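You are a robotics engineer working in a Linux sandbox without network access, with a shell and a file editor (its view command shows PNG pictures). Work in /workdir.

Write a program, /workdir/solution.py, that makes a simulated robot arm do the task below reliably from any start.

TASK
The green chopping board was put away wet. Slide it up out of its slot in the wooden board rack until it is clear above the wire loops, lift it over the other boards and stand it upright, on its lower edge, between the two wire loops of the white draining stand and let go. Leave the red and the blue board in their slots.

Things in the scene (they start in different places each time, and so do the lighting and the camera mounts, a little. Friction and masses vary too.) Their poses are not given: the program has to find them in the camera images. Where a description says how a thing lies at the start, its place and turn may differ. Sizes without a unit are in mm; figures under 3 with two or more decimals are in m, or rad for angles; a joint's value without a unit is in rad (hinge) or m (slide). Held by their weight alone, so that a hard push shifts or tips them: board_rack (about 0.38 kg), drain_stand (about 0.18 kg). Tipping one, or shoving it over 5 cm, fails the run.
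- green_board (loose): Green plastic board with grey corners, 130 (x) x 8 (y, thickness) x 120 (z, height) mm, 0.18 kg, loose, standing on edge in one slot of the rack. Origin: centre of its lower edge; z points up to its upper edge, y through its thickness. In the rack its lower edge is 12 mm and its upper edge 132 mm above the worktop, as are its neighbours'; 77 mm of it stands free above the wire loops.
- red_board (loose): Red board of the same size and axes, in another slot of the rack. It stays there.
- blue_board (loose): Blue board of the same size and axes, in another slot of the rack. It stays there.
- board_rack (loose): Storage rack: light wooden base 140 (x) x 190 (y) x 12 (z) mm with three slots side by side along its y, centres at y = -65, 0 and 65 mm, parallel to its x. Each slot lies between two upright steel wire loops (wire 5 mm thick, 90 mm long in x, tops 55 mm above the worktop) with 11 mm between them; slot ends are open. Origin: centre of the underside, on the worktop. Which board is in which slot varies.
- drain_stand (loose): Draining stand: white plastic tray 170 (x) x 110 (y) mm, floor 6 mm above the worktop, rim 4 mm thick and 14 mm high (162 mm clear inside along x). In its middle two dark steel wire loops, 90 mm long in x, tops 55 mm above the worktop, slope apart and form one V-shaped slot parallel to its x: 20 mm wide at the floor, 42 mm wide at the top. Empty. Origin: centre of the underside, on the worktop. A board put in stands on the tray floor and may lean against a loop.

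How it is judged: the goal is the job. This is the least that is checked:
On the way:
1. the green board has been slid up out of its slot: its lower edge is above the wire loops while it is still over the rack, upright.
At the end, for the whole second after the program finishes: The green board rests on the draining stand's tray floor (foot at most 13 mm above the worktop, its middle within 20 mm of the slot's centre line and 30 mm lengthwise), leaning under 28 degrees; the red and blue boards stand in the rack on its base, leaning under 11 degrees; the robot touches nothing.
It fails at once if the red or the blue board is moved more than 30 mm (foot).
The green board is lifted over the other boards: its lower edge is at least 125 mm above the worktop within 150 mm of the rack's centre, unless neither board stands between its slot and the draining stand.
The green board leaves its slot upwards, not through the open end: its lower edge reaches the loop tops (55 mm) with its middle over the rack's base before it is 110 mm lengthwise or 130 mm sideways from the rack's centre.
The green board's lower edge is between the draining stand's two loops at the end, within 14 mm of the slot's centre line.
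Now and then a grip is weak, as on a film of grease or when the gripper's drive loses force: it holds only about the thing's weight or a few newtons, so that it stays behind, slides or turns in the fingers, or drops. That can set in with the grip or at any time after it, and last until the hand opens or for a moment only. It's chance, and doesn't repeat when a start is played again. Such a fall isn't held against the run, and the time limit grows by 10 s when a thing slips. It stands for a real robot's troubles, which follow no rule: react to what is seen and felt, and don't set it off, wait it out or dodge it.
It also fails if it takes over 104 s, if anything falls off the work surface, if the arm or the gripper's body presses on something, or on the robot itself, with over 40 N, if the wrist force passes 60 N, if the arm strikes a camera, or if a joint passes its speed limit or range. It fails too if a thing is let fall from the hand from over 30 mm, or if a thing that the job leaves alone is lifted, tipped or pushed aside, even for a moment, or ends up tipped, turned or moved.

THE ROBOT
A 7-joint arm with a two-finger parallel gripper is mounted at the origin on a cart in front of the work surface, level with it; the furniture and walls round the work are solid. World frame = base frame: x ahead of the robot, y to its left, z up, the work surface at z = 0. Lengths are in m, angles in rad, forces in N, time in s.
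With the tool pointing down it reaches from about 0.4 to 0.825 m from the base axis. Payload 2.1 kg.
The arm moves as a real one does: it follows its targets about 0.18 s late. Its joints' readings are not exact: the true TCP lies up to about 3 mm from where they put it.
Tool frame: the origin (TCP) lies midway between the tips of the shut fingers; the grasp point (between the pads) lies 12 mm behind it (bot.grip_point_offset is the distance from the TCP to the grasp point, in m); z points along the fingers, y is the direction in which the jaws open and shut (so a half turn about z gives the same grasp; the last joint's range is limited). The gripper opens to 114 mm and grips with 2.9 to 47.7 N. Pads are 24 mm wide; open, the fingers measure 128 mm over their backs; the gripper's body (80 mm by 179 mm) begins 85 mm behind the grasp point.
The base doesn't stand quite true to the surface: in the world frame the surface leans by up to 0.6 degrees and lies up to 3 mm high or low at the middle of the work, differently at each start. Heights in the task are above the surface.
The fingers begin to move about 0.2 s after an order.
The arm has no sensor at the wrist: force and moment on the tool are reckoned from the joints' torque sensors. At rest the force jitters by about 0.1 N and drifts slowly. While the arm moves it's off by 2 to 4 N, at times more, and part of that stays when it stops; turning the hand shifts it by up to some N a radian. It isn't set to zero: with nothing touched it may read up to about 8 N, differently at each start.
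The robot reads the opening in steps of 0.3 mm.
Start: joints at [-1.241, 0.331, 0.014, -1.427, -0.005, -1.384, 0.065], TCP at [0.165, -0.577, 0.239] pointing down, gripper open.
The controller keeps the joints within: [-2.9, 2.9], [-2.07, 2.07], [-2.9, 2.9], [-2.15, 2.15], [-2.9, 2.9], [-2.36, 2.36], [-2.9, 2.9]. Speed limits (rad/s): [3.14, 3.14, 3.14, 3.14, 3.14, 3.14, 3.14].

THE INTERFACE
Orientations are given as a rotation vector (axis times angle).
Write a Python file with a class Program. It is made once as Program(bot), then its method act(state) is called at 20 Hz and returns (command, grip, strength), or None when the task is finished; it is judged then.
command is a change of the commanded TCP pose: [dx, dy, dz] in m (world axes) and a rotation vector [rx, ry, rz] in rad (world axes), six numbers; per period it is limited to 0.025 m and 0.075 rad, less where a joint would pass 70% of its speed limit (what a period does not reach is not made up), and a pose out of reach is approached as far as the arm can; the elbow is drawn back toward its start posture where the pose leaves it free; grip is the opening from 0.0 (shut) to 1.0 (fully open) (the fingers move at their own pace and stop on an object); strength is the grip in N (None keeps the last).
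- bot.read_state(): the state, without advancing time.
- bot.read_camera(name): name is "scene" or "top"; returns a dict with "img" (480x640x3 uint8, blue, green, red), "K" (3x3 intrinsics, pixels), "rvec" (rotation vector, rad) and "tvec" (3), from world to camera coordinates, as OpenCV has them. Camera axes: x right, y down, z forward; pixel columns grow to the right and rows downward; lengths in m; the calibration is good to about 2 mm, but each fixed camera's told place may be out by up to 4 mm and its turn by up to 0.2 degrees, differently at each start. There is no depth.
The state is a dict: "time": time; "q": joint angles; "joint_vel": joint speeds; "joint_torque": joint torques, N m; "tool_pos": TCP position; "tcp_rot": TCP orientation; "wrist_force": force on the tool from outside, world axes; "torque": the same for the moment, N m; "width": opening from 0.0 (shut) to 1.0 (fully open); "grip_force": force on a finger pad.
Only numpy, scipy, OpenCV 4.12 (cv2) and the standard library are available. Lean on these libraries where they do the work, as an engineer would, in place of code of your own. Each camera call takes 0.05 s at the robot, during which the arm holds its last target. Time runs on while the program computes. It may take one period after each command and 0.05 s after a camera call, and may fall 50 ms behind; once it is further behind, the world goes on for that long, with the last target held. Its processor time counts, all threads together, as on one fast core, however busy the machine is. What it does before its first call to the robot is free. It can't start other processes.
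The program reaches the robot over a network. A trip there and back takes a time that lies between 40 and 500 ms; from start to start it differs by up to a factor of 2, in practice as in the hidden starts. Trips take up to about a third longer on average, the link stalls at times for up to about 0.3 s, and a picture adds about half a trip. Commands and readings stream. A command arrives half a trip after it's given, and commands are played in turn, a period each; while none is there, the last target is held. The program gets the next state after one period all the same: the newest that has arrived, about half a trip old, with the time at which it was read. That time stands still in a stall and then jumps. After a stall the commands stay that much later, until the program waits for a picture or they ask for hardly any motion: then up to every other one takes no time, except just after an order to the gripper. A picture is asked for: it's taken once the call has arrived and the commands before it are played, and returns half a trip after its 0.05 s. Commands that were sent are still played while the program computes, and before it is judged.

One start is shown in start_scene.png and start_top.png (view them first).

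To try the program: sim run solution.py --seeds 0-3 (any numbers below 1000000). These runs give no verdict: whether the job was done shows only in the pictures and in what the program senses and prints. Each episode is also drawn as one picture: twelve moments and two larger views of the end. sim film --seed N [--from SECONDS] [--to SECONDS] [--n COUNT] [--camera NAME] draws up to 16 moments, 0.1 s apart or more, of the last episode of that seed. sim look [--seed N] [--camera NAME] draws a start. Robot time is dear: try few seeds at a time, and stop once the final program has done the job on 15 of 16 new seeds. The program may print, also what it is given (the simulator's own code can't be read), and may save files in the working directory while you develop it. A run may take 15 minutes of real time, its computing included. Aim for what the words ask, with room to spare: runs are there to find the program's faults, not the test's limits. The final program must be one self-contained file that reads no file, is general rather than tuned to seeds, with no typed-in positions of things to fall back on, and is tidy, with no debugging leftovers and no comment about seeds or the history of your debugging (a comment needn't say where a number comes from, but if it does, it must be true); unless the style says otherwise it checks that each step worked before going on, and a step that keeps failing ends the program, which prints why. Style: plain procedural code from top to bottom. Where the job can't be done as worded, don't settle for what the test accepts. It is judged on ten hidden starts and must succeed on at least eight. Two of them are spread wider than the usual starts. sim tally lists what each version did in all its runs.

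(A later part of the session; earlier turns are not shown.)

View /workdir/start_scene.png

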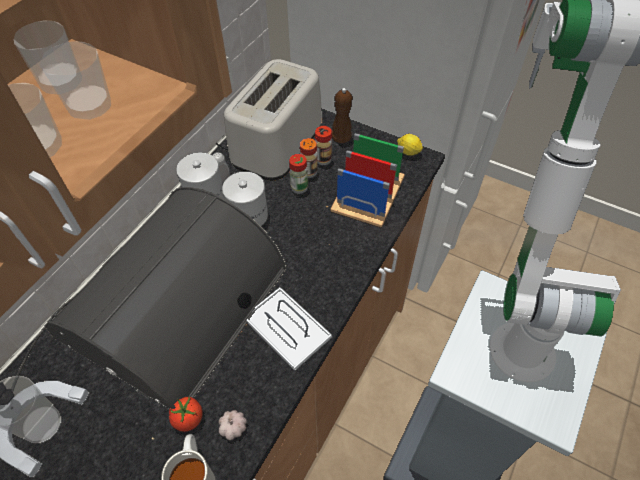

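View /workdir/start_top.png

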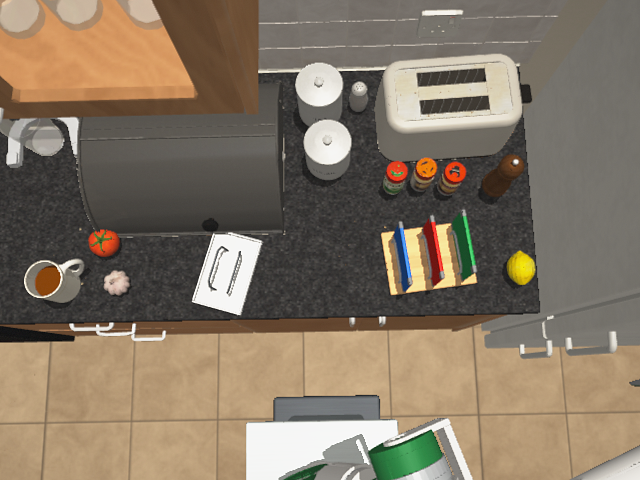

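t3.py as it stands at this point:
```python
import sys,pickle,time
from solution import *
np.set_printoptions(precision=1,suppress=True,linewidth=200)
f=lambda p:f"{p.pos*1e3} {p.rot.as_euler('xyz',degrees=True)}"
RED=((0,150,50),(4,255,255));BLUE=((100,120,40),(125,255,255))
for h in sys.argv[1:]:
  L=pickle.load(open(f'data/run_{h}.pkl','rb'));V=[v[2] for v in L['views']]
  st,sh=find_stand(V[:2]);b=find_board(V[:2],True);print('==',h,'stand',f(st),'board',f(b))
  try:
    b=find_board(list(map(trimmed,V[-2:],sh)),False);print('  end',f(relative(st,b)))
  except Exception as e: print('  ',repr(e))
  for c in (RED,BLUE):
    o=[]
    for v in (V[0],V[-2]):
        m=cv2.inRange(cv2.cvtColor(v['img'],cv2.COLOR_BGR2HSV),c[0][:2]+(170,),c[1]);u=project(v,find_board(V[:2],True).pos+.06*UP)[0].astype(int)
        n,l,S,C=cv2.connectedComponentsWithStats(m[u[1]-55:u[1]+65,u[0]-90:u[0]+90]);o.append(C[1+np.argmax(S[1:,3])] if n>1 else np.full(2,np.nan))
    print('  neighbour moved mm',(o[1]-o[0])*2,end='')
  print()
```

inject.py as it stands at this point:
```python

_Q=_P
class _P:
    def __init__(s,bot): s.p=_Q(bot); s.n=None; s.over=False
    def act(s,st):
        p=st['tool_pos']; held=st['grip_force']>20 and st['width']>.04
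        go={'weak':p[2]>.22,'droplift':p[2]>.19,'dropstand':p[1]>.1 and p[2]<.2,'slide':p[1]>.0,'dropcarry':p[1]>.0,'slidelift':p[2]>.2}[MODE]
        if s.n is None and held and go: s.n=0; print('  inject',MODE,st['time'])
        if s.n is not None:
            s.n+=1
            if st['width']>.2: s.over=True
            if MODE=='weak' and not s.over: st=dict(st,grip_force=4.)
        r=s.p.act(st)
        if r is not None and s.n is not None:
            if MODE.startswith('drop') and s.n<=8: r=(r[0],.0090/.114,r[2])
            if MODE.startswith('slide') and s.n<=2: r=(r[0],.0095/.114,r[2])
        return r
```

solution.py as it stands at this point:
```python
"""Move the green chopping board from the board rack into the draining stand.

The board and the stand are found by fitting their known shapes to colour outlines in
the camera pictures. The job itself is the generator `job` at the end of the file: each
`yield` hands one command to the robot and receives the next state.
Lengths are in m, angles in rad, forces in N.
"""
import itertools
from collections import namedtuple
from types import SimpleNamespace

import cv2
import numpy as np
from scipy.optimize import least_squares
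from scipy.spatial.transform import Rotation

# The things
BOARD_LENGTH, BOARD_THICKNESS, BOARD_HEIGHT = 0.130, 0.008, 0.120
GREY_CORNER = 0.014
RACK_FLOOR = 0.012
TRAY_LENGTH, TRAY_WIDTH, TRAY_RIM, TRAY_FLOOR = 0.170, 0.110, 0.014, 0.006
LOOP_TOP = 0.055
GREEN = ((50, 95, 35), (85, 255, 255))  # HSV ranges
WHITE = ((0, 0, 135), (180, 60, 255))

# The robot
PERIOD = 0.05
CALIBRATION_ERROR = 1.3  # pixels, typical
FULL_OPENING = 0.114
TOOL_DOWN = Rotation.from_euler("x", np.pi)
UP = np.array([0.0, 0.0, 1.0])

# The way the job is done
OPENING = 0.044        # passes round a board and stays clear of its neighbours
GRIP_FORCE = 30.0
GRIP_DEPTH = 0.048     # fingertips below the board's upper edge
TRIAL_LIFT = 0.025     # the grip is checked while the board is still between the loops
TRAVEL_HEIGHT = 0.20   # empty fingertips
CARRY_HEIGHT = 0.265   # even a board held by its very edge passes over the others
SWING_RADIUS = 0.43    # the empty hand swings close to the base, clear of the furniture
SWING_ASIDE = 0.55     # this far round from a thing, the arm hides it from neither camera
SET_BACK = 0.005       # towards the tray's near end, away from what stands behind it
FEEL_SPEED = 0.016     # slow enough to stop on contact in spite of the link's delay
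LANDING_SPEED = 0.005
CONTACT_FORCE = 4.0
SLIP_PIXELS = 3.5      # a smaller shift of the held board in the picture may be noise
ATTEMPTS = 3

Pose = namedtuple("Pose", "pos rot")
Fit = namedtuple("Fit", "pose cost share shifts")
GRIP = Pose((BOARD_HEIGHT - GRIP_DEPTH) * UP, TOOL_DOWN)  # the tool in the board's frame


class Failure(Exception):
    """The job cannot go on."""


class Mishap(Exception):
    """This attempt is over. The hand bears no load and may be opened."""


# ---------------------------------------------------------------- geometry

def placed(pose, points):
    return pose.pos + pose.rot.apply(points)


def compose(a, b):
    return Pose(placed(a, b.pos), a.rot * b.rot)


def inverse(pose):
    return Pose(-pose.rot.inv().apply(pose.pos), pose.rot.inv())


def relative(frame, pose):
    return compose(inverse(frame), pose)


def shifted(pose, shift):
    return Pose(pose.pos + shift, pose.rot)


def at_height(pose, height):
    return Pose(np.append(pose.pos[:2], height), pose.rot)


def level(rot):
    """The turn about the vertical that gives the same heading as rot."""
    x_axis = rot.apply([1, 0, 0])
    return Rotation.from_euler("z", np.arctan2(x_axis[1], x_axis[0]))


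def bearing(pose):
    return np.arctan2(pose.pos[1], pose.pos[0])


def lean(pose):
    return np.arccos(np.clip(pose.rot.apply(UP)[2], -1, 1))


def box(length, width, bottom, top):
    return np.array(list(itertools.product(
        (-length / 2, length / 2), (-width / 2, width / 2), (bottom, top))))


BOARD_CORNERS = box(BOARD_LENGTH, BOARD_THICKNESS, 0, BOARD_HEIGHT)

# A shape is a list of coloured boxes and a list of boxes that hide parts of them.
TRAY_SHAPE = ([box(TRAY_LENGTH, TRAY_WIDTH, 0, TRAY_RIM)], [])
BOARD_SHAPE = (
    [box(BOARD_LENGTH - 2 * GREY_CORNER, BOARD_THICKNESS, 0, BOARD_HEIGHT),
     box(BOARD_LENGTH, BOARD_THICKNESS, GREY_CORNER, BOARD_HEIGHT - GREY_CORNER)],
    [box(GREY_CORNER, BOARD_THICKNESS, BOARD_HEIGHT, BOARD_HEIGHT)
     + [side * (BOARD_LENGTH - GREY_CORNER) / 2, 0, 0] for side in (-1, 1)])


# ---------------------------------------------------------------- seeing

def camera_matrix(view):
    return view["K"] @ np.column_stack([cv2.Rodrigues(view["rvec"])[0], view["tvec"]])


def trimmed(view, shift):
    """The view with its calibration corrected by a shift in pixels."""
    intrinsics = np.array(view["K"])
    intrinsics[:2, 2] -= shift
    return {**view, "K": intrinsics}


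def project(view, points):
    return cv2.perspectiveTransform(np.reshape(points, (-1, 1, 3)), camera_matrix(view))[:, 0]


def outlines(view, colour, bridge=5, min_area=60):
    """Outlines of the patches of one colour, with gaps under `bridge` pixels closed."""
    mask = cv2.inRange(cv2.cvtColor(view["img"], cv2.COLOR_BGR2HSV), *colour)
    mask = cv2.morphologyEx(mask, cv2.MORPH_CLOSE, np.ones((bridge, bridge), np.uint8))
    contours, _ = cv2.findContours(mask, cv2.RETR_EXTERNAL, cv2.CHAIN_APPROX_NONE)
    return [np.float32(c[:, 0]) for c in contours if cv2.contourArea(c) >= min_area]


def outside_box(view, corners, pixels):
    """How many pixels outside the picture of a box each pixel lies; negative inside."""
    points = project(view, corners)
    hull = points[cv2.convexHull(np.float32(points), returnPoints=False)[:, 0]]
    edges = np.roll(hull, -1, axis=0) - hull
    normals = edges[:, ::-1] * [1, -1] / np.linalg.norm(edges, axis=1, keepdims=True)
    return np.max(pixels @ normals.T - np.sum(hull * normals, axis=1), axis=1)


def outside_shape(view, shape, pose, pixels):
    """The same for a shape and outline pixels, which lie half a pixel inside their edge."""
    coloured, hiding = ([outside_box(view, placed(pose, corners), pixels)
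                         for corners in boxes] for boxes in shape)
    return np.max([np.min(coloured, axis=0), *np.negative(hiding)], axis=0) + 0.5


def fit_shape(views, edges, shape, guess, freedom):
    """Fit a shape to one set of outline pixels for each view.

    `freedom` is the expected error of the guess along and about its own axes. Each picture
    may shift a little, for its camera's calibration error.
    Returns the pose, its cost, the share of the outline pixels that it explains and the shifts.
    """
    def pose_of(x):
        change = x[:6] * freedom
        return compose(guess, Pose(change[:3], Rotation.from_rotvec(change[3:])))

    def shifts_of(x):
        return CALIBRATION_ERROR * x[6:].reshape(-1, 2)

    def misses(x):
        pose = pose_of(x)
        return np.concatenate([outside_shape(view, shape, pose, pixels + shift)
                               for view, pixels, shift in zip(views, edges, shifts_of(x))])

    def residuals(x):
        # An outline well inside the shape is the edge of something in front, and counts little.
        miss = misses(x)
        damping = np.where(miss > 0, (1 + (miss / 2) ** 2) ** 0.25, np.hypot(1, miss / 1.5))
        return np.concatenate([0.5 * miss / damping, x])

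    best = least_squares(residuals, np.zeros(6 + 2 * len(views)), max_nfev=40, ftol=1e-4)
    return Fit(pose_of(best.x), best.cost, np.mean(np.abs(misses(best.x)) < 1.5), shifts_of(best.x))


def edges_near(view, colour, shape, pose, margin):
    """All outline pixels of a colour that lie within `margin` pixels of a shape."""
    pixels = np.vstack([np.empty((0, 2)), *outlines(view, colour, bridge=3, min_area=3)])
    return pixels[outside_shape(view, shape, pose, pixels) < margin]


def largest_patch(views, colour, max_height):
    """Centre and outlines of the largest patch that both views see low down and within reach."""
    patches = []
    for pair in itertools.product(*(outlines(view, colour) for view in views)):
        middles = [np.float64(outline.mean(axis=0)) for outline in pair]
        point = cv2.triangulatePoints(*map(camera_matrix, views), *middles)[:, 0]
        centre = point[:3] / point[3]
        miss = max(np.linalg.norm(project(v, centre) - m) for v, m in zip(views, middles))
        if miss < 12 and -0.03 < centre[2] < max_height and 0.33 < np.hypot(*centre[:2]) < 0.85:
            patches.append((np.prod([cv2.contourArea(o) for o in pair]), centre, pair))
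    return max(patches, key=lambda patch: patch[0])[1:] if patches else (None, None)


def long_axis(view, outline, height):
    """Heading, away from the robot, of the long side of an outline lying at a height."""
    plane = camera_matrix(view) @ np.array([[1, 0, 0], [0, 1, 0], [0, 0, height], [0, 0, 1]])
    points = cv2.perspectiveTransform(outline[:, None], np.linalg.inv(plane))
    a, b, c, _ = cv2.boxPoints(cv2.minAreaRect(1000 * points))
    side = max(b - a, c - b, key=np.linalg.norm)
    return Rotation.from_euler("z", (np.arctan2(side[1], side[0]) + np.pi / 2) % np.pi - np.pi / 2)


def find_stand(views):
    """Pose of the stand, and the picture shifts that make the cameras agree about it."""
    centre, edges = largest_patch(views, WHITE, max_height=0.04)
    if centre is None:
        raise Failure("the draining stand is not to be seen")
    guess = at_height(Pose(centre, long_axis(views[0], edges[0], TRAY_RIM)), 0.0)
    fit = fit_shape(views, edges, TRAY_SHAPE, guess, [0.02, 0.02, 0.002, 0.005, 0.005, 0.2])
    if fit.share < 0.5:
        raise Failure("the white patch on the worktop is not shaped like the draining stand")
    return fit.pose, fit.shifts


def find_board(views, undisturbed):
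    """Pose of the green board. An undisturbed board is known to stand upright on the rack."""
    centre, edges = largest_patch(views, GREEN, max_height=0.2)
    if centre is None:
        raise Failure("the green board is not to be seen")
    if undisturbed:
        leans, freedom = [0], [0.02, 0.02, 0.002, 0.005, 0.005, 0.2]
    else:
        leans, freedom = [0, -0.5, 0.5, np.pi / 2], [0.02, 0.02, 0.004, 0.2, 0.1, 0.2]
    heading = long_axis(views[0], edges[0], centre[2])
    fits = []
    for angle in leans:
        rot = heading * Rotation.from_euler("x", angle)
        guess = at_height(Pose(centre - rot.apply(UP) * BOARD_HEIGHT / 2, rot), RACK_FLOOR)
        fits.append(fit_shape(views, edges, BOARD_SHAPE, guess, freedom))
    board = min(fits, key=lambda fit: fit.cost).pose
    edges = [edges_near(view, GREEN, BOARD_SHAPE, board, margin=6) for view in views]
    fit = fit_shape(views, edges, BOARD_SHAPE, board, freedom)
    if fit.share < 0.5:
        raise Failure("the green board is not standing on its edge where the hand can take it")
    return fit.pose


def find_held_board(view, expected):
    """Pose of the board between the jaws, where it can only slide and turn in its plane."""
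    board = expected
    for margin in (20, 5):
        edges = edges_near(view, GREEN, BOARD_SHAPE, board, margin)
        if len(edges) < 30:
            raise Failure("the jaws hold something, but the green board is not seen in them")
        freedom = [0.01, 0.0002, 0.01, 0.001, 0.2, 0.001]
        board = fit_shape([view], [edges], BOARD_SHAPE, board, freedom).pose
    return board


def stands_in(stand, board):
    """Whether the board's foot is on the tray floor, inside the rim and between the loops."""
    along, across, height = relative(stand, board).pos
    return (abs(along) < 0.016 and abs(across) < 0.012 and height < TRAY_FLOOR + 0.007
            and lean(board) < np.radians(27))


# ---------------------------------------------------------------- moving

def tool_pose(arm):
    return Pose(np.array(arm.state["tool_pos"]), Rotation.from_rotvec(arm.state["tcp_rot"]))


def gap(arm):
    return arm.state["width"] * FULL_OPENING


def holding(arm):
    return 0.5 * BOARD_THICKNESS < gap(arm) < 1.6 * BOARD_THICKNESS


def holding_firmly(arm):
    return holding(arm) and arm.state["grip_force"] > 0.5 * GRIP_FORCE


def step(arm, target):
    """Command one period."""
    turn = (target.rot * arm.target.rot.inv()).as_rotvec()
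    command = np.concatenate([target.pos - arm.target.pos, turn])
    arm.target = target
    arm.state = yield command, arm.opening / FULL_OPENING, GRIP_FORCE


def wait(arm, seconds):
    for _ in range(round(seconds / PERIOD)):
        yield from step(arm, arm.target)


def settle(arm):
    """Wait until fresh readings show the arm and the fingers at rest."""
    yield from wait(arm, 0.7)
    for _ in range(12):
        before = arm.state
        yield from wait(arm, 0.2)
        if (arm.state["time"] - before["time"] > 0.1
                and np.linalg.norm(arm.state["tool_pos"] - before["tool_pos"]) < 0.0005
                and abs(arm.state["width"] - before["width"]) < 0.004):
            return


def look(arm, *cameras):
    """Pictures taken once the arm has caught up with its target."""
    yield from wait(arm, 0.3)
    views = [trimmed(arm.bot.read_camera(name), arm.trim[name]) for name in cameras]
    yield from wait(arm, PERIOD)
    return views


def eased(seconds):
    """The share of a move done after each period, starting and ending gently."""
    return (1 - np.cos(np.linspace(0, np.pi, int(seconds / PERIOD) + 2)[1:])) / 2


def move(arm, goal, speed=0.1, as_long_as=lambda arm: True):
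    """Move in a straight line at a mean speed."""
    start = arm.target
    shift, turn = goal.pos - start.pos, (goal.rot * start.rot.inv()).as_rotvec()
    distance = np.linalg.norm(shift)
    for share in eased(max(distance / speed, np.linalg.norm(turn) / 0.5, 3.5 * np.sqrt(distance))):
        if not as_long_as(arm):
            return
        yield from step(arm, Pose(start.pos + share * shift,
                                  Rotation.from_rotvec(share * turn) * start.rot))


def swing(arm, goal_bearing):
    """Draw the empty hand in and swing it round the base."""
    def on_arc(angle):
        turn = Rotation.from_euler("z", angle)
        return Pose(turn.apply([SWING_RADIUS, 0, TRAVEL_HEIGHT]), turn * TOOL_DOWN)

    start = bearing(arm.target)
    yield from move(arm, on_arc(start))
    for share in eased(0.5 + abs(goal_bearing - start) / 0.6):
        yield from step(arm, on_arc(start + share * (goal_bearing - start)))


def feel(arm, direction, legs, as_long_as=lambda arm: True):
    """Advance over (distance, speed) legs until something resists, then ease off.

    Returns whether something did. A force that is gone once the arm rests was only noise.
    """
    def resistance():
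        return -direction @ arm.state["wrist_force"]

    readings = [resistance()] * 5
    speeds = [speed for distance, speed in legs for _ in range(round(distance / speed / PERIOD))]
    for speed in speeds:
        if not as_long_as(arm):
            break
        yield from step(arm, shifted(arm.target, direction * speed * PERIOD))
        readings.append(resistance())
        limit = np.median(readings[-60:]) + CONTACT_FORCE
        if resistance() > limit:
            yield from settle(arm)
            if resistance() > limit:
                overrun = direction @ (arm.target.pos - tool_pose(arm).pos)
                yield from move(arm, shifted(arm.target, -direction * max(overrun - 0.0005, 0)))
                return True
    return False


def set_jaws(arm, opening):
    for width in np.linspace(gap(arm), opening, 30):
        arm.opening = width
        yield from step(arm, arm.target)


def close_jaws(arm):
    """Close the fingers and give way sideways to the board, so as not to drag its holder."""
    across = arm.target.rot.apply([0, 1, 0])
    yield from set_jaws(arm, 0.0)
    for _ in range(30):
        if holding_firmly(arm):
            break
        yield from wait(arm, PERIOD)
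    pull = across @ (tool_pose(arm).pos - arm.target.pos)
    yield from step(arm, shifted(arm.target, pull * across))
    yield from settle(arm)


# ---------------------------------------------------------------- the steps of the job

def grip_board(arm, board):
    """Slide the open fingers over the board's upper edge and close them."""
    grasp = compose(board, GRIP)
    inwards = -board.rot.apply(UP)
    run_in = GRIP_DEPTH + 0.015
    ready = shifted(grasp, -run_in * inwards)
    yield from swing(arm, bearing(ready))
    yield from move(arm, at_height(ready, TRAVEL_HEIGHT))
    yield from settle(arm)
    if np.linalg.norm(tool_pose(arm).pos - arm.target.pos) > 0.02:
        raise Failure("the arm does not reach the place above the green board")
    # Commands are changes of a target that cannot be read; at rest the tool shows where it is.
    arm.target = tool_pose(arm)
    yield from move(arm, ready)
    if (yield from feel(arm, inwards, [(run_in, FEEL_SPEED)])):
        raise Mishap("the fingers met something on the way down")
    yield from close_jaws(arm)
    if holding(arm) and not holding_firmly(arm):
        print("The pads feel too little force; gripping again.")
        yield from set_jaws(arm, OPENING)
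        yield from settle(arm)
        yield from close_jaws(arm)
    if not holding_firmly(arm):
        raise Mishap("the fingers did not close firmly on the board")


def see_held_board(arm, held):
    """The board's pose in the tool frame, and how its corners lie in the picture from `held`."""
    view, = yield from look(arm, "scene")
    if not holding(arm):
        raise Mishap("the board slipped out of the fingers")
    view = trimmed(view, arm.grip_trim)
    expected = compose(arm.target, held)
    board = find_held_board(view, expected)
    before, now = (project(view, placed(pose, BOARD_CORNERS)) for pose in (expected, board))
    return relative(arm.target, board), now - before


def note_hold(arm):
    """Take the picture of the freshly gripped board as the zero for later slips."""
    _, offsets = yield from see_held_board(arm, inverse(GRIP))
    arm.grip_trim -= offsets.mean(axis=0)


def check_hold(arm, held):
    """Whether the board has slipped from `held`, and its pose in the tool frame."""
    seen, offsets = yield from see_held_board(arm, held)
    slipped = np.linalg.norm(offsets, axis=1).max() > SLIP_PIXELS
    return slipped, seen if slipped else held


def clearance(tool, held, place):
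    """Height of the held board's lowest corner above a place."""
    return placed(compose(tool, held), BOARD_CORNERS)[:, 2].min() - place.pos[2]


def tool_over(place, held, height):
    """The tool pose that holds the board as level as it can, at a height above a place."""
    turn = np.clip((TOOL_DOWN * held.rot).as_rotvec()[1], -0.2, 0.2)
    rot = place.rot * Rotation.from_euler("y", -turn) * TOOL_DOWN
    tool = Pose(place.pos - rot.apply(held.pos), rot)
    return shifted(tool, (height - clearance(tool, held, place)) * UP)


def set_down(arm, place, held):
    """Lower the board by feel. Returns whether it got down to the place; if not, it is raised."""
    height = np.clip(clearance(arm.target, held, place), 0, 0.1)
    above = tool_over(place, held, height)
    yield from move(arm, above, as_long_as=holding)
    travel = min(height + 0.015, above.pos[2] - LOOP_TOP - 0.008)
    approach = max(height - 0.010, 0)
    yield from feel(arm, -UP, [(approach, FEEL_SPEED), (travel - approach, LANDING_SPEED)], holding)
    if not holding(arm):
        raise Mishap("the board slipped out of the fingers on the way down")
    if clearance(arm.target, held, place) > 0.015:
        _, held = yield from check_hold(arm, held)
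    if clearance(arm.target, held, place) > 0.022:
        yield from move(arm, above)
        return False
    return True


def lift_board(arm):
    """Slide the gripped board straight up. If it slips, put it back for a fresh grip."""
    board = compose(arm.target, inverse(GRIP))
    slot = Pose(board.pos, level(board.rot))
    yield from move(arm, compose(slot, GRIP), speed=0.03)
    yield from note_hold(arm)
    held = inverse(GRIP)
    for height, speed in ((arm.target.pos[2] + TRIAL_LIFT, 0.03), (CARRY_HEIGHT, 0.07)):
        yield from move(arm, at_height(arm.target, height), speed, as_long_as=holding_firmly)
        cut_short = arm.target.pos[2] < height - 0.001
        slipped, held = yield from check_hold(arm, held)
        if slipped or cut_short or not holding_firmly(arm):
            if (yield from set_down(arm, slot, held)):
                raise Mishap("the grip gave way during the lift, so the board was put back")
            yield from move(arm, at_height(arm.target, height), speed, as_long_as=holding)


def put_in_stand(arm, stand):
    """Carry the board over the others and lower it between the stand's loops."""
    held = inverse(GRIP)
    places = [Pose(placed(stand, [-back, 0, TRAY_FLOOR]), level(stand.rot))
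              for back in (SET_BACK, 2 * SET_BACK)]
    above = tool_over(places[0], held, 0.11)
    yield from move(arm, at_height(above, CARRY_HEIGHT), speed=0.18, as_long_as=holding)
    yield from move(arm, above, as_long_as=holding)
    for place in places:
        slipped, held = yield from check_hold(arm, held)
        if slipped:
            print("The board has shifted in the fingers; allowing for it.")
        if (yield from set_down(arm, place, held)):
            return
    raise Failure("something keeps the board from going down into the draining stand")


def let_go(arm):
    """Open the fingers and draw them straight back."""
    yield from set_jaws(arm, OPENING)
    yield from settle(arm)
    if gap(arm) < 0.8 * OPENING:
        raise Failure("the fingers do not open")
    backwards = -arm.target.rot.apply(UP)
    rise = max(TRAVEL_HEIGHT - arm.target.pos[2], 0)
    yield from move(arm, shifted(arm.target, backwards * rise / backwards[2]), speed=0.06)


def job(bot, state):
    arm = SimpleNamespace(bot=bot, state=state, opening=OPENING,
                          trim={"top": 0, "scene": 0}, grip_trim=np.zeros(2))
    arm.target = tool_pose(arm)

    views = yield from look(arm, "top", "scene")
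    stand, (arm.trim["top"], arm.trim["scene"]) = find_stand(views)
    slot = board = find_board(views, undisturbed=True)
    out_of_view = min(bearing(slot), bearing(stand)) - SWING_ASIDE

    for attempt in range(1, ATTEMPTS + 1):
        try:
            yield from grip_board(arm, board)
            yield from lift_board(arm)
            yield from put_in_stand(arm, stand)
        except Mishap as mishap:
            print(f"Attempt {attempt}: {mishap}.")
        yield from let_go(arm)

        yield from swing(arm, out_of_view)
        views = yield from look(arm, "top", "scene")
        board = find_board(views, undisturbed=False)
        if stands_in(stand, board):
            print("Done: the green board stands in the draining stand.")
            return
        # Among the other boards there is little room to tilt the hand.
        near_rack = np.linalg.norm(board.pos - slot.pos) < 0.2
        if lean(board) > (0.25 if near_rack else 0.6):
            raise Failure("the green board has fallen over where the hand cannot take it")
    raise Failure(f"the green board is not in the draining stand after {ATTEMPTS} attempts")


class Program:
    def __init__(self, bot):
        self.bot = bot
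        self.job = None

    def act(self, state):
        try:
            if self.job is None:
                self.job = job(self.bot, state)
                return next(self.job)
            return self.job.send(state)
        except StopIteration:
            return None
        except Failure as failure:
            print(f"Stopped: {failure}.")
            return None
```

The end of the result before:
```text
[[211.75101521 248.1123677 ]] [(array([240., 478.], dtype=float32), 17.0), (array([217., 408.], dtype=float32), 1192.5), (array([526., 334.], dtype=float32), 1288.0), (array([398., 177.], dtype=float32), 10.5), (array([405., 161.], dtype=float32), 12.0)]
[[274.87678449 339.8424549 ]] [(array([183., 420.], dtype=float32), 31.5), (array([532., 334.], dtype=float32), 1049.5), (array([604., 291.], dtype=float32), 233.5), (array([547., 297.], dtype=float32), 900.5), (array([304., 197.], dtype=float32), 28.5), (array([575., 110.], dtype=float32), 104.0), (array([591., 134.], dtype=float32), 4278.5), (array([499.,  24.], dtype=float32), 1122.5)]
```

```bash
cd /workdir; sed -i 's/np.radians(27)/np.radians(23)/' solution.py
sed -i 's/s.n<=2: r=(r\[0\],.0095/s.n<=2: r=(r[0],.0086/' inject.py
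i=26; for m in slide slidelift; do (cat solution.py logger.py inject.py; echo "MODE='$m'") > inj.py; sim run inj.py --seeds $i | tee out.txt; python3 t3.py $(awk '$1=="log"{print $2}' out.txt); i=$((i+1)); done; cat solution.py; awk 'length>100' solution.py
```

```text
seed 26: ran (37.24 s, 0.1 s of it while the program computed)
  peaks (forces smoothed over 0.04 s; joint_speed as a share of its limit): {'wrist_N': 3.24, 'joint_speed': 0.26}
  printed:
      t=13.3 feel False z=81.1
      t=17.8 z=81 px 2.7 [ 6. -0. -7.] -0.6deg g30
      t=19.7 z=106 px 0.7 [ 1. -0. -2.] -0.4deg g30
      t=23.0 z=265 px 0.8 [ 1. -0. -2.] -0.1deg g30
      inject slide 24.825
    Attempt 1: the board slipped out of the fingers.
    Stopped: the green board is not to be seen.
    log 01399336
seed 26 drawn, picture: /workdir/pics/film_28_26.png
1 run
== 01399336 stand [475.9 187.4  -1.5] [  0.1   0.1 -11.5] board [ 485.7 -184.5    9.3] [-0.7 -0.1  5.9]
   Failure('the green board is not to be seen')
  neighbour moved mm [-3.4  2.4]  neighbour moved mm [-3.2  1.7]
seed 27: ran (74.77 s, 0.72 s of it while the program computed)
  peaks (forces smoothed over 0.04 s; joint_speed as a share of its limit): {'wrist_N': 12.85, 'joint_speed': 0.23}
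  printed:
      t=12.3 feel False z=82.0
      t=16.3 z=82 px 2.0 [ 4. -0. -6.] -1.2deg g30
      t=18.1 z=107 px 0.9 [ 0. -0. -2.] -0.6deg g30
      inject slidelift 20.025
    Attempt 1: the board slipped out of the fingers.
      t=37.5 feel False z=80.1
      t=41.8 z=80 px 1.0 [-2. -0.  2.] -0.1deg g30
      t=43.6 z=105 px 0.9 [ 1. -0. -3.] -0.3deg g30
      t=47.0 z=265 px 0.5 [ 1. -0. -1.] -0.1deg g30
      t=52.2 z=187 px 1.5 [ 3.  0. -2.] -1.5deg g30
      t=62.0 feel True z=76.6
    Done: the green board stands in the draining stand.
    log 04137246
seed 27 drawn, picture: /workdir/pics/film_29_27.png
1 run
== 04137246 stand [478.7 323.2  -0.8] [ -0.    0.  -10.2] board [ 507.  -250.7   10.2] [-0.3 -0.1 -7.3]
  end [-4.5  1.1  2.4] [ 0.6 -1.4 -0.7]
  neighbour moved mm [2.7 1. ]  neighbour moved mm [ 3.  -0.5]
"""Move the green chopping board from the board rack into the draining stand.

The board and the stand are found by fitting their known shapes to colour outlines in
the camera pictures. The job itself is the generator `job` at the end of the file: each
`yield` hands one command to the robot and receives the next state.
Lengths are in m, angles in rad, forces in N.
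"""
import itertools
from collections import namedtuple
from types import SimpleNamespace

import cv2
import numpy as np
from scipy.optimize import least_squares
from scipy.spatial.transform import Rotation

# The things
BOARD_LENGTH, BOARD_THICKNESS, BOARD_HEIGHT = 0.130, 0.008, 0.120
GREY_CORNER = 0.014
RACK_FLOOR = 0.012
TRAY_LENGTH, TRAY_WIDTH, TRAY_RIM, TRAY_FLOOR = 0.170, 0.110, 0.014, 0.006
LOOP_TOP = 0.055
GREEN = ((50, 95, 35), (85, 255, 255))  # HSV ranges
WHITE = ((0, 0, 135), (180, 60, 255))

# The robot
PERIOD = 0.05
CALIBRATION_ERROR = 1.3  # pixels, typical
FULL_OPENING = 0.114
TOOL_DOWN = Rotation.from_euler("x", np.pi)
UP = np.array([0.0, 0.0, 1.0])

# The way the job is done
OPENING = 0.044        # passes round a board and stays clear of its neighbours
GRIP_FORCE = 30.0
GRIP_DEPTH = 0.048     # fingertips below the board's upper edge
TRIAL_LIFT = 0.025     # the grip is checked while the board is still between the loops
TRAVEL_HEIGHT = 0.20   # empty fingertips
CARRY_HEIGHT = 0.265   # even a board held by its very edge passes over the others
SWING_RADIUS = 0.43    # the empty hand swings close to the base, clear of the furniture
SWING_ASIDE = 0.55     # this far round from a thing, the arm hides it from neither camera
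SET_BACK = 0.005       # towards the tray's near end, away from what stands behind it
FEEL_SPEED = 0.016     # slow enough to stop on contact in spite of the link's delay
LANDING_SPEED = 0.005
CONTACT_FORCE = 4.0
SLIP_PIXELS = 3.5      # a smaller shift of the held board in the picture may be noise
ATTEMPTS = 3

Pose = namedtuple("Pose", "pos rot")
Fit = namedtuple("Fit", "pose cost share shifts")
GRIP = Pose((BOARD_HEIGHT - GRIP_DEPTH) * UP, TOOL_DOWN)  # the tool in the board's frame


class Failure(Exception):
    """The job cannot go on."""


class Mishap(Exception):
    """This attempt is over. The hand bears no load and may be opened."""


# ---------------------------------------------------------------- geometry

def placed(pose, points):
    return pose.pos + pose.rot.apply(points)


def compose(a, b):
    return Pose(placed(a, b.pos), a.rot * b.rot)


def inverse(pose):
    return Pose(-pose.rot.inv().apply(pose.pos), pose.rot.inv())


def relative(frame, pose):
    return compose(inverse(frame), pose)


def shifted(pose, shift):
    return Pose(pose.pos + shift, pose.rot)


def at_height(pose, height):
    return Pose(np.append(pose.pos[:2], height), pose.rot)


def level(rot):
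    """The turn about the vertical that gives the same heading as rot."""
    x_axis = rot.apply([1, 0, 0])
    return Rotation.from_euler("z", np.arctan2(x_axis[1], x_axis[0]))


def bearing(pose):
    return np.arctan2(pose.pos[1], pose.pos[0])


def lean(pose):
    return np.arccos(np.clip(pose.rot.apply(UP)[2], -1, 1))


def box(length, width, bottom, top):
    return np.array(list(itertools.product(
        (-length / 2, length / 2), (-width / 2, width / 2), (bottom, top))))


BOARD_CORNERS = box(BOARD_LENGTH, BOARD_THICKNESS, 0, BOARD_HEIGHT)

# A shape is a list of coloured boxes and a list of boxes that hide parts of them.
TRAY_SHAPE = ([box(TRAY_LENGTH, TRAY_WIDTH, 0, TRAY_RIM)], [])
BOARD_SHAPE = (
    [box(BOARD_LENGTH - 2 * GREY_CORNER, BOARD_THICKNESS, 0, BOARD_HEIGHT),
     box(BOARD_LENGTH, BOARD_THICKNESS, GREY_CORNER, BOARD_HEIGHT - GREY_CORNER)],
    [box(GREY_CORNER, BOARD_THICKNESS, BOARD_HEIGHT, BOARD_HEIGHT)
     + [side * (BOARD_LENGTH - GREY_CORNER) / 2, 0, 0] for side in (-1, 1)])


# ---------------------------------------------------------------- seeing

def camera_matrix(view):
    return view["K"] @ np.column_stack([cv2.Rodrigues(view["rvec"])[0], view["tvec"]])


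def trimmed(view, shift):
    """The view with its calibration corrected by a shift in pixels."""
    intrinsics = np.array(view["K"])
    intrinsics[:2, 2] -= shift
    return {**view, "K": intrinsics}


def project(view, points):
    return cv2.perspectiveTransform(np.reshape(points, (-1, 1, 3)), camera_matrix(view))[:, 0]


def outlines(view, colour, bridge=5, min_area=60):
    """Outlines of the patches of one colour, with gaps under `bridge` pixels closed."""
    mask = cv2.inRange(cv2.cvtColor(view["img"], cv2.COLOR_BGR2HSV), *colour)
    mask = cv2.morphologyEx(mask, cv2.MORPH_CLOSE, np.ones((bridge, bridge), np.uint8))
    contours, _ = cv2.findContours(mask, cv2.RETR_EXTERNAL, cv2.CHAIN_APPROX_NONE)
    return [np.float32(c[:, 0]) for c in contours if cv2.contourArea(c) >= min_area]


def outside_box(view, corners, pixels):
    """How many pixels outside the picture of a box each pixel lies; negative inside."""
    points = project(view, corners)
    hull = points[cv2.convexHull(np.float32(points), returnPoints=False)[:, 0]]
    edges = np.roll(hull, -1, axis=0) - hull
    normals = edges[:, ::-1] * [1, -1] / np.linalg.norm(edges, axis=1, keepdims=True)
    return np.max(pixels @ normals.T - np.sum(hull * normals, axis=1), axis=1)


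def outside_shape(view, shape, pose, pixels):
    """The same for a shape and outline pixels, which lie half a pixel inside their edge."""
    coloured, hiding = ([outside_box(view, placed(pose, corners), pixels)
                         for corners in boxes] for boxes in shape)
    return np.max([np.min(coloured, axis=0), *np.negative(hiding)], axis=0) + 0.5


def fit_shape(views, edges, shape, guess, freedom):
    """Fit a shape to one set of outline pixels for each view.

    `freedom` is the expected error of the guess along and about its own axes. Each picture
    may shift a little, for its camera's calibration error.
    Returns the pose, its cost, the share of the outline pixels that it explains and the shifts.
    """
    def pose_of(x):
        change = x[:6] * freedom
        return compose(guess, Pose(change[:3], Rotation.from_rotvec(change[3:])))

    def shifts_of(x):
        return CALIBRATION_ERROR * x[6:].reshape(-1, 2)

    def misses(x):
        pose = pose_of(x)
        return np.concatenate([outside_shape(view, shape, pose, pixels + shift)
                               for view, pixels, shift in zip(views, edges, shifts_of(x))])

    def residuals(x):
        # An outline well inside the shape is the edge of something in front, and counts little.
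        miss = misses(x)
        damping = np.where(miss > 0, (1 + (miss / 2) ** 2) ** 0.25, np.hypot(1, miss / 1.5))
        return np.concatenate([0.5 * miss / damping, x])

    best = least_squares(residuals, np.zeros(6 + 2 * len(views)), max_nfev=40, ftol=1e-4)
    return Fit(pose_of(best.x), best.cost, np.mean(np.abs(misses(best.x)) < 1.5), shifts_of(best.x))


def edges_near(view, colour, shape, pose, margin):
    """All outline pixels of a colour that lie within `margin` pixels of a shape."""
    pixels = np.vstack([np.empty((0, 2)), *outlines(view, colour, bridge=3, min_area=3)])
    return pixels[outside_shape(view, shape, pose, pixels) < margin]


def largest_patch(views, colour, max_height):
    """Centre and outlines of the largest patch that both views see low down and within reach."""
    patches = []
    for pair in itertools.product(*(outlines(view, colour) for view in views)):
        middles = [np.float64(outline.mean(axis=0)) for outline in pair]
        point = cv2.triangulatePoints(*map(camera_matrix, views), *middles)[:, 0]
        centre = point[:3] / point[3]
        miss = max(np.linalg.norm(project(v, centre) - m) for v, m in zip(views, middles))
        if miss < 12 and -0.03 < centre[2] < max_height and 0.33 < np.hypot(*centre[:2]) < 0.85:
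            patches.append((np.prod([cv2.contourArea(o) for o in pair]), centre, pair))
    return max(patches, key=lambda patch: patch[0])[1:] if patches else (None, None)


def long_axis(view, outline, height):
    """Heading, away from the robot, of the long side of an outline lying at a height."""
    plane = camera_matrix(view) @ np.array([[1, 0, 0], [0, 1, 0], [0, 0, height], [0, 0, 1]])
    points = cv2.perspectiveTransform(outline[:, None], np.linalg.inv(plane))
    a, b, c, _ = cv2.boxPoints(cv2.minAreaRect(1000 * points))
    side = max(b - a, c - b, key=np.linalg.norm)
    return Rotation.from_euler("z", (np.arctan2(side[1], side[0]) + np.pi / 2) % np.pi - np.pi / 2)


def find_stand(views):
    """Pose of the stand, and the picture shifts that make the cameras agree about it."""
    centre, edges = largest_patch(views, WHITE, max_height=0.04)
    if centre is None:
        raise Failure("the draining stand is not to be seen")
    guess = at_height(Pose(centre, long_axis(views[0], edges[0], TRAY_RIM)), 0.0)
    fit = fit_shape(views, edges, TRAY_SHAPE, guess, [0.02, 0.02, 0.002, 0.005, 0.005, 0.2])
    if fit.share < 0.5:
        raise Failure("the white patch on the worktop is not shaped like the draining stand")
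    return fit.pose, fit.shifts


def find_board(views, undisturbed):
    """Pose of the green board. An undisturbed board is known to stand upright on the rack."""
    centre, edges = largest_patch(views, GREEN, max_height=0.2)
    if centre is None:
        raise Failure("the green board is not to be seen")
    if undisturbed:
        leans, freedom = [0], [0.02, 0.02, 0.002, 0.005, 0.005, 0.2]
    else:
        leans, freedom = [0, -0.5, 0.5, np.pi / 2], [0.02, 0.02, 0.004, 0.2, 0.1, 0.2]
    heading = long_axis(views[0], edges[0], centre[2])
    fits = []
    for angle in leans:
        rot = heading * Rotation.from_euler("x", angle)
        guess = at_height(Pose(centre - rot.apply(UP) * BOARD_HEIGHT / 2, rot), RACK_FLOOR)
        fits.append(fit_shape(views, edges, BOARD_SHAPE, guess, freedom))
    board = min(fits, key=lambda fit: fit.cost).pose
    edges = [edges_near(view, GREEN, BOARD_SHAPE, board, margin=6) for view in views]
    fit = fit_shape(views, edges, BOARD_SHAPE, board, freedom)
    if fit.share < 0.5:
        raise Failure("the green board is not standing on its edge where the hand can take it")
    return fit.pose


def find_held_board(view, expected):
    """Pose of the board between the jaws, where it can only slide and turn in its plane."""
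    board = expected
    for margin in (20, 5):
        edges = edges_near(view, GREEN, BOARD_SHAPE, board, margin)
        if len(edges) < 30:
            raise Failure("the jaws hold something, but the green board is not seen in them")
        freedom = [0.01, 0.0002, 0.01, 0.001, 0.2, 0.001]
        board = fit_shape([view], [edges], BOARD_SHAPE, board, freedom).pose
    return board


def stands_in(stand, board):
    """Whether the board's foot is on the tray floor, inside the rim and between the loops."""
    along, across, height = relative(stand, board).pos
    return (abs(along) < 0.016 and abs(across) < 0.012 and height < TRAY_FLOOR + 0.007
            and lean(board) < np.radians(23))


# ---------------------------------------------------------------- moving

def tool_pose(arm):
    return Pose(np.array(arm.state["tool_pos"]), Rotation.from_rotvec(arm.state["tcp_rot"]))


def gap(arm):
    return arm.state["width"] * FULL_OPENING


def holding(arm):
    return 0.5 * BOARD_THICKNESS < gap(arm) < 1.6 * BOARD_THICKNESS


def holding_firmly(arm):
    return holding(arm) and arm.state["grip_force"] > 0.5 * GRIP_FORCE


def step(arm, target):
    """Command one period."""
    turn = (target.rot * arm.target.rot.inv()).as_rotvec()
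    command = np.concatenate([target.pos - arm.target.pos, turn])
    arm.target = target
    arm.state = yield command, arm.opening / FULL_OPENING, GRIP_FORCE


def wait(arm, seconds):
    for _ in range(round(seconds / PERIOD)):
        yield from step(arm, arm.target)


def settle(arm):
    """Wait until fresh readings show the arm and the fingers at rest."""
    yield from wait(arm, 0.7)
    for _ in range(12):
        before = arm.state
        yield from wait(arm, 0.2)
        if (arm.state["time"] - before["time"] > 0.1
                and np.linalg.norm(arm.state["tool_pos"] - before["tool_pos"]) < 0.0005
                and abs(arm.state["width"] - before["width"]) < 0.004):
            return


def look(arm, *cameras):
    """Pictures taken once the arm has caught up with its target."""
    yield from wait(arm, 0.3)
    views = [trimmed(arm.bot.read_camera(name), arm.trim[name]) for name in cameras]
    yield from wait(arm, PERIOD)
    return views


def eased(seconds):
    """The share of a move done after each period, starting and ending gently."""
    return (1 - np.cos(np.linspace(0, np.pi, int(seconds / PERIOD) + 2)[1:])) / 2


def move(arm, goal, speed=0.1, as_long_as=lambda arm: True):
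    """Move in a straight line at a mean speed."""
    start = arm.target
    shift, turn = goal.pos - start.pos, (goal.rot * start.rot.inv()).as_rotvec()
    distance = np.linalg.norm(shift)
    for share in eased(max(distance / speed, np.linalg.norm(turn) / 0.5, 3.5 * np.sqrt(distance))):
        if not as_long_as(arm):
            return
        yield from step(arm, Pose(start.pos + share * shift,
                                  Rotation.from_rotvec(share * turn) * start.rot))


def swing(arm, goal_bearing):
    """Draw the empty hand in and swing it round the base."""
    def on_arc(angle):
        turn = Rotation.from_euler("z", angle)
        return Pose(turn.apply([SWING_RADIUS, 0, TRAVEL_HEIGHT]), turn * TOOL_DOWN)

    start = bearing(arm.target)
    yield from move(arm, on_arc(start))
    for share in eased(0.5 + abs(goal_bearing - start) / 0.6):
        yield from step(arm, on_arc(start + share * (goal_bearing - start)))


def feel(arm, direction, legs, as_long_as=lambda arm: True):
    """Advance over (distance, speed) legs until something resists, then ease off.

    Returns whether something did. A force that is gone once the arm rests was only noise.
    """
    def resistance():
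        return -direction @ arm.state["wrist_force"]

    readings = [resistance()] * 5
    speeds = [speed for distance, speed in legs for _ in range(round(distance / speed / PERIOD))]
    for speed in speeds:
        if not as_long_as(arm):
            break
        yield from step(arm, shifted(arm.target, direction * speed * PERIOD))
        readings.append(resistance())
        limit = np.median(readings[-60:]) + CONTACT_FORCE
        if resistance() > limit:
            yield from settle(arm)
            if resistance() > limit:
                overrun = direction @ (arm.target.pos - tool_pose(arm).pos)
                yield from move(arm, shifted(arm.target, -direction * max(overrun - 0.0005, 0)))
                return True
    return False


def set_jaws(arm, opening):
    for width in np.linspace(gap(arm), opening, 30):
        arm.opening = width
        yield from step(arm, arm.target)


def close_jaws(arm):
    """Close the fingers and give way sideways to the board, so as not to drag its holder."""
    across = arm.target.rot.apply([0, 1, 0])
    yield from set_jaws(arm, 0.0)
    for _ in range(30):
        if holding_firmly(arm):
            break
        yield from wait(arm, PERIOD)
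    pull = across @ (tool_pose(arm).pos - arm.target.pos)
    yield from step(arm, shifted(arm.target, pull * across))
    yield from settle(arm)


# ---------------------------------------------------------------- the steps of the job

def grip_board(arm, board):
    """Slide the open fingers over the board's upper edge and close them."""
    grasp = compose(board, GRIP)
    inwards = -board.rot.apply(UP)
    run_in = GRIP_DEPTH + 0.015
    ready = shifted(grasp, -run_in * inwards)
    yield from swing(arm, bearing(ready))
    yield from move(arm, at_height(ready, TRAVEL_HEIGHT))
    yield from settle(arm)
    if np.linalg.norm(tool_pose(arm).pos - arm.target.pos) > 0.02:
        raise Failure("the arm does not reach the place above the green board")
    # Commands are changes of a target that cannot be read; at rest the tool shows where it is.
    arm.target = tool_pose(arm)
    yield from move(arm, ready)
    if (yield from feel(arm, inwards, [(run_in, FEEL_SPEED)])):
        raise Mishap("the fingers met something on the way down")
    yield from close_jaws(arm)
    if holding(arm) and not holding_firmly(arm):
        print("The pads feel too little force; gripping again.")
        yield from set_jaws(arm, OPENING)
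        yield from settle(arm)
        yield from close_jaws(arm)
    if not holding_firmly(arm):
        raise Mishap("the fingers did not close firmly on the board")


def see_held_board(arm, held):
    """The board's pose in the tool frame, and how its corners lie in the picture from `held`."""
    view, = yield from look(arm, "scene")
    if not holding(arm):
        raise Mishap("the board slipped out of the fingers")
    view = trimmed(view, arm.grip_trim)
    expected = compose(arm.target, held)
    board = find_held_board(view, expected)
    before, now = (project(view, placed(pose, BOARD_CORNERS)) for pose in (expected, board))
    return relative(arm.target, board), now - before


def note_hold(arm):
    """Take the picture of the freshly gripped board as the zero for later slips."""
    _, offsets = yield from see_held_board(arm, inverse(GRIP))
    arm.grip_trim -= offsets.mean(axis=0)


def check_hold(arm, held):
    """Whether the board has slipped from `held`, and its pose in the tool frame."""
    seen, offsets = yield from see_held_board(arm, held)
    slipped = np.linalg.norm(offsets, axis=1).max() > SLIP_PIXELS
    return slipped, seen if slipped else held


def clearance(tool, held, place):
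    """Height of the held board's lowest corner above a place."""
    return placed(compose(tool, held), BOARD_CORNERS)[:, 2].min() - place.pos[2]


def tool_over(place, held, height):
    """The tool pose that holds the board as level as it can, at a height above a place."""
    turn = np.clip((TOOL_DOWN * held.rot).as_rotvec()[1], -0.2, 0.2)
    rot = place.rot * Rotation.from_euler("y", -turn) * TOOL_DOWN
    tool = Pose(place.pos - rot.apply(held.pos), rot)
    return shifted(tool, (height - clearance(tool, held, place)) * UP)


def set_down(arm, place, held):
    """Lower the board by feel. Returns whether it got down to the place; if not, it is raised."""
    height = np.clip(clearance(arm.target, held, place), 0, 0.1)
    above = tool_over(place, held, height)
    yield from move(arm, above, as_long_as=holding)
    travel = min(height + 0.015, above.pos[2] - LOOP_TOP - 0.008)
    approach = max(height - 0.010, 0)
    yield from feel(arm, -UP, [(approach, FEEL_SPEED), (travel - approach, LANDING_SPEED)], holding)
    if not holding(arm):
        raise Mishap("the board slipped out of the fingers on the way down")
    if clearance(arm.target, held, place) > 0.015:
        _, held = yield from check_hold(arm, held)
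    if clearance(arm.target, held, place) > 0.022:
        yield from move(arm, above)
        return False
    return True


def lift_board(arm):
    """Slide the gripped board straight up. If it slips, put it back for a fresh grip."""
    board = compose(arm.target, inverse(GRIP))
    slot = Pose(board.pos, level(board.rot))
    yield from move(arm, compose(slot, GRIP), speed=0.03)
    yield from note_hold(arm)
    held = inverse(GRIP)
    for height, speed in ((arm.target.pos[2] + TRIAL_LIFT, 0.03), (CARRY_HEIGHT, 0.07)):
        yield from move(arm, at_height(arm.target, height), speed, as_long_as=holding_firmly)
        cut_short = arm.target.pos[2] < height - 0.001
        slipped, held = yield from check_hold(arm, held)
        if slipped or cut_short or not holding_firmly(arm):
            if (yield from set_down(arm, slot, held)):
                raise Mishap("the grip gave way during the lift, so the board was put back")
            yield from move(arm, at_height(arm.target, height), speed, as_long_as=holding)


def put_in_stand(arm, stand):
    """Carry the board over the others and lower it between the stand's loops."""
    held = inverse(GRIP)
    places = [Pose(placed(stand, [-back, 0, TRAY_FLOOR]), level(stand.rot))
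              for back in (SET_BACK, 2 * SET_BACK)]
    above = tool_over(places[0], held, 0.11)
    yield from move(arm, at_height(above, CARRY_HEIGHT), speed=0.18, as_long_as=holding)
    yield from move(arm, above, as_long_as=holding)
    for place in places:
        slipped, held = yield from check_hold(arm, held)
        if slipped:
            print("The board has shifted in the fingers; allowing for it.")
        if (yield from set_down(arm, place, held)):
            return
    raise Failure("something keeps the board from going down into the draining stand")


def let_go(arm):
    """Open the fingers and draw them straight back."""
    yield from set_jaws(arm, OPENING)
    yield from settle(arm)
    if gap(arm) < 0.8 * OPENING:
        raise Failure("the fingers do not open")
    backwards = -arm.target.rot.apply(UP)
    rise = max(TRAVEL_HEIGHT - arm.target.pos[2], 0)
    yield from move(arm, shifted(arm.target, backwards * rise / backwards[2]), speed=0.06)


def job(bot, state):
    arm = SimpleNamespace(bot=bot, state=state, opening=OPENING,
                          trim={"top": 0, "scene": 0}, grip_trim=np.zeros(2))
    arm.target = tool_pose(arm)

    views = yield from look(arm, "top", "scene")
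    stand, (arm.trim["top"], arm.trim["scene"]) = find_stand(views)
    slot = board = find_board(views, undisturbed=True)
    out_of_view = min(bearing(slot), bearing(stand)) - SWING_ASIDE

    for attempt in range(1, ATTEMPTS + 1):
        try:
            yield from grip_board(arm, board)
            yield from lift_board(arm)
            yield from put_in_stand(arm, stand)
        except Mishap as mishap:
            print(f"Attempt {attempt}: {mishap}.")
        yield from let_go(arm)

        yield from swing(arm, out_of_view)
        views = yield from look(arm, "top", "scene")
        board = find_board(views, undisturbed=False)
        if stands_in(stand, board):
            print("Done: the green board stands in the draining stand.")
            return
        # Among the other boards there is little room to tilt the hand.
        near_rack = np.linalg.norm(board.pos - slot.pos) < 0.2
        if lean(board) > (0.25 if near_rack else 0.6):
            raise Failure("the green board has fallen over where the hand cannot take it")
    raise Failure(f"the green board is not in the draining stand after {ATTEMPTS} attempts")


class Program:
    def __init__(self, bot):
        self.bot = bot
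        self.job = None

    def act(self, state):
        try:
            if self.job is None:
                self.job = job(self.bot, state)
                return next(self.job)
            return self.job.send(state)
        except StopIteration:
            return None
        except Failure as failure:
            print(f"Stopped: {failure}.")
            return None
```

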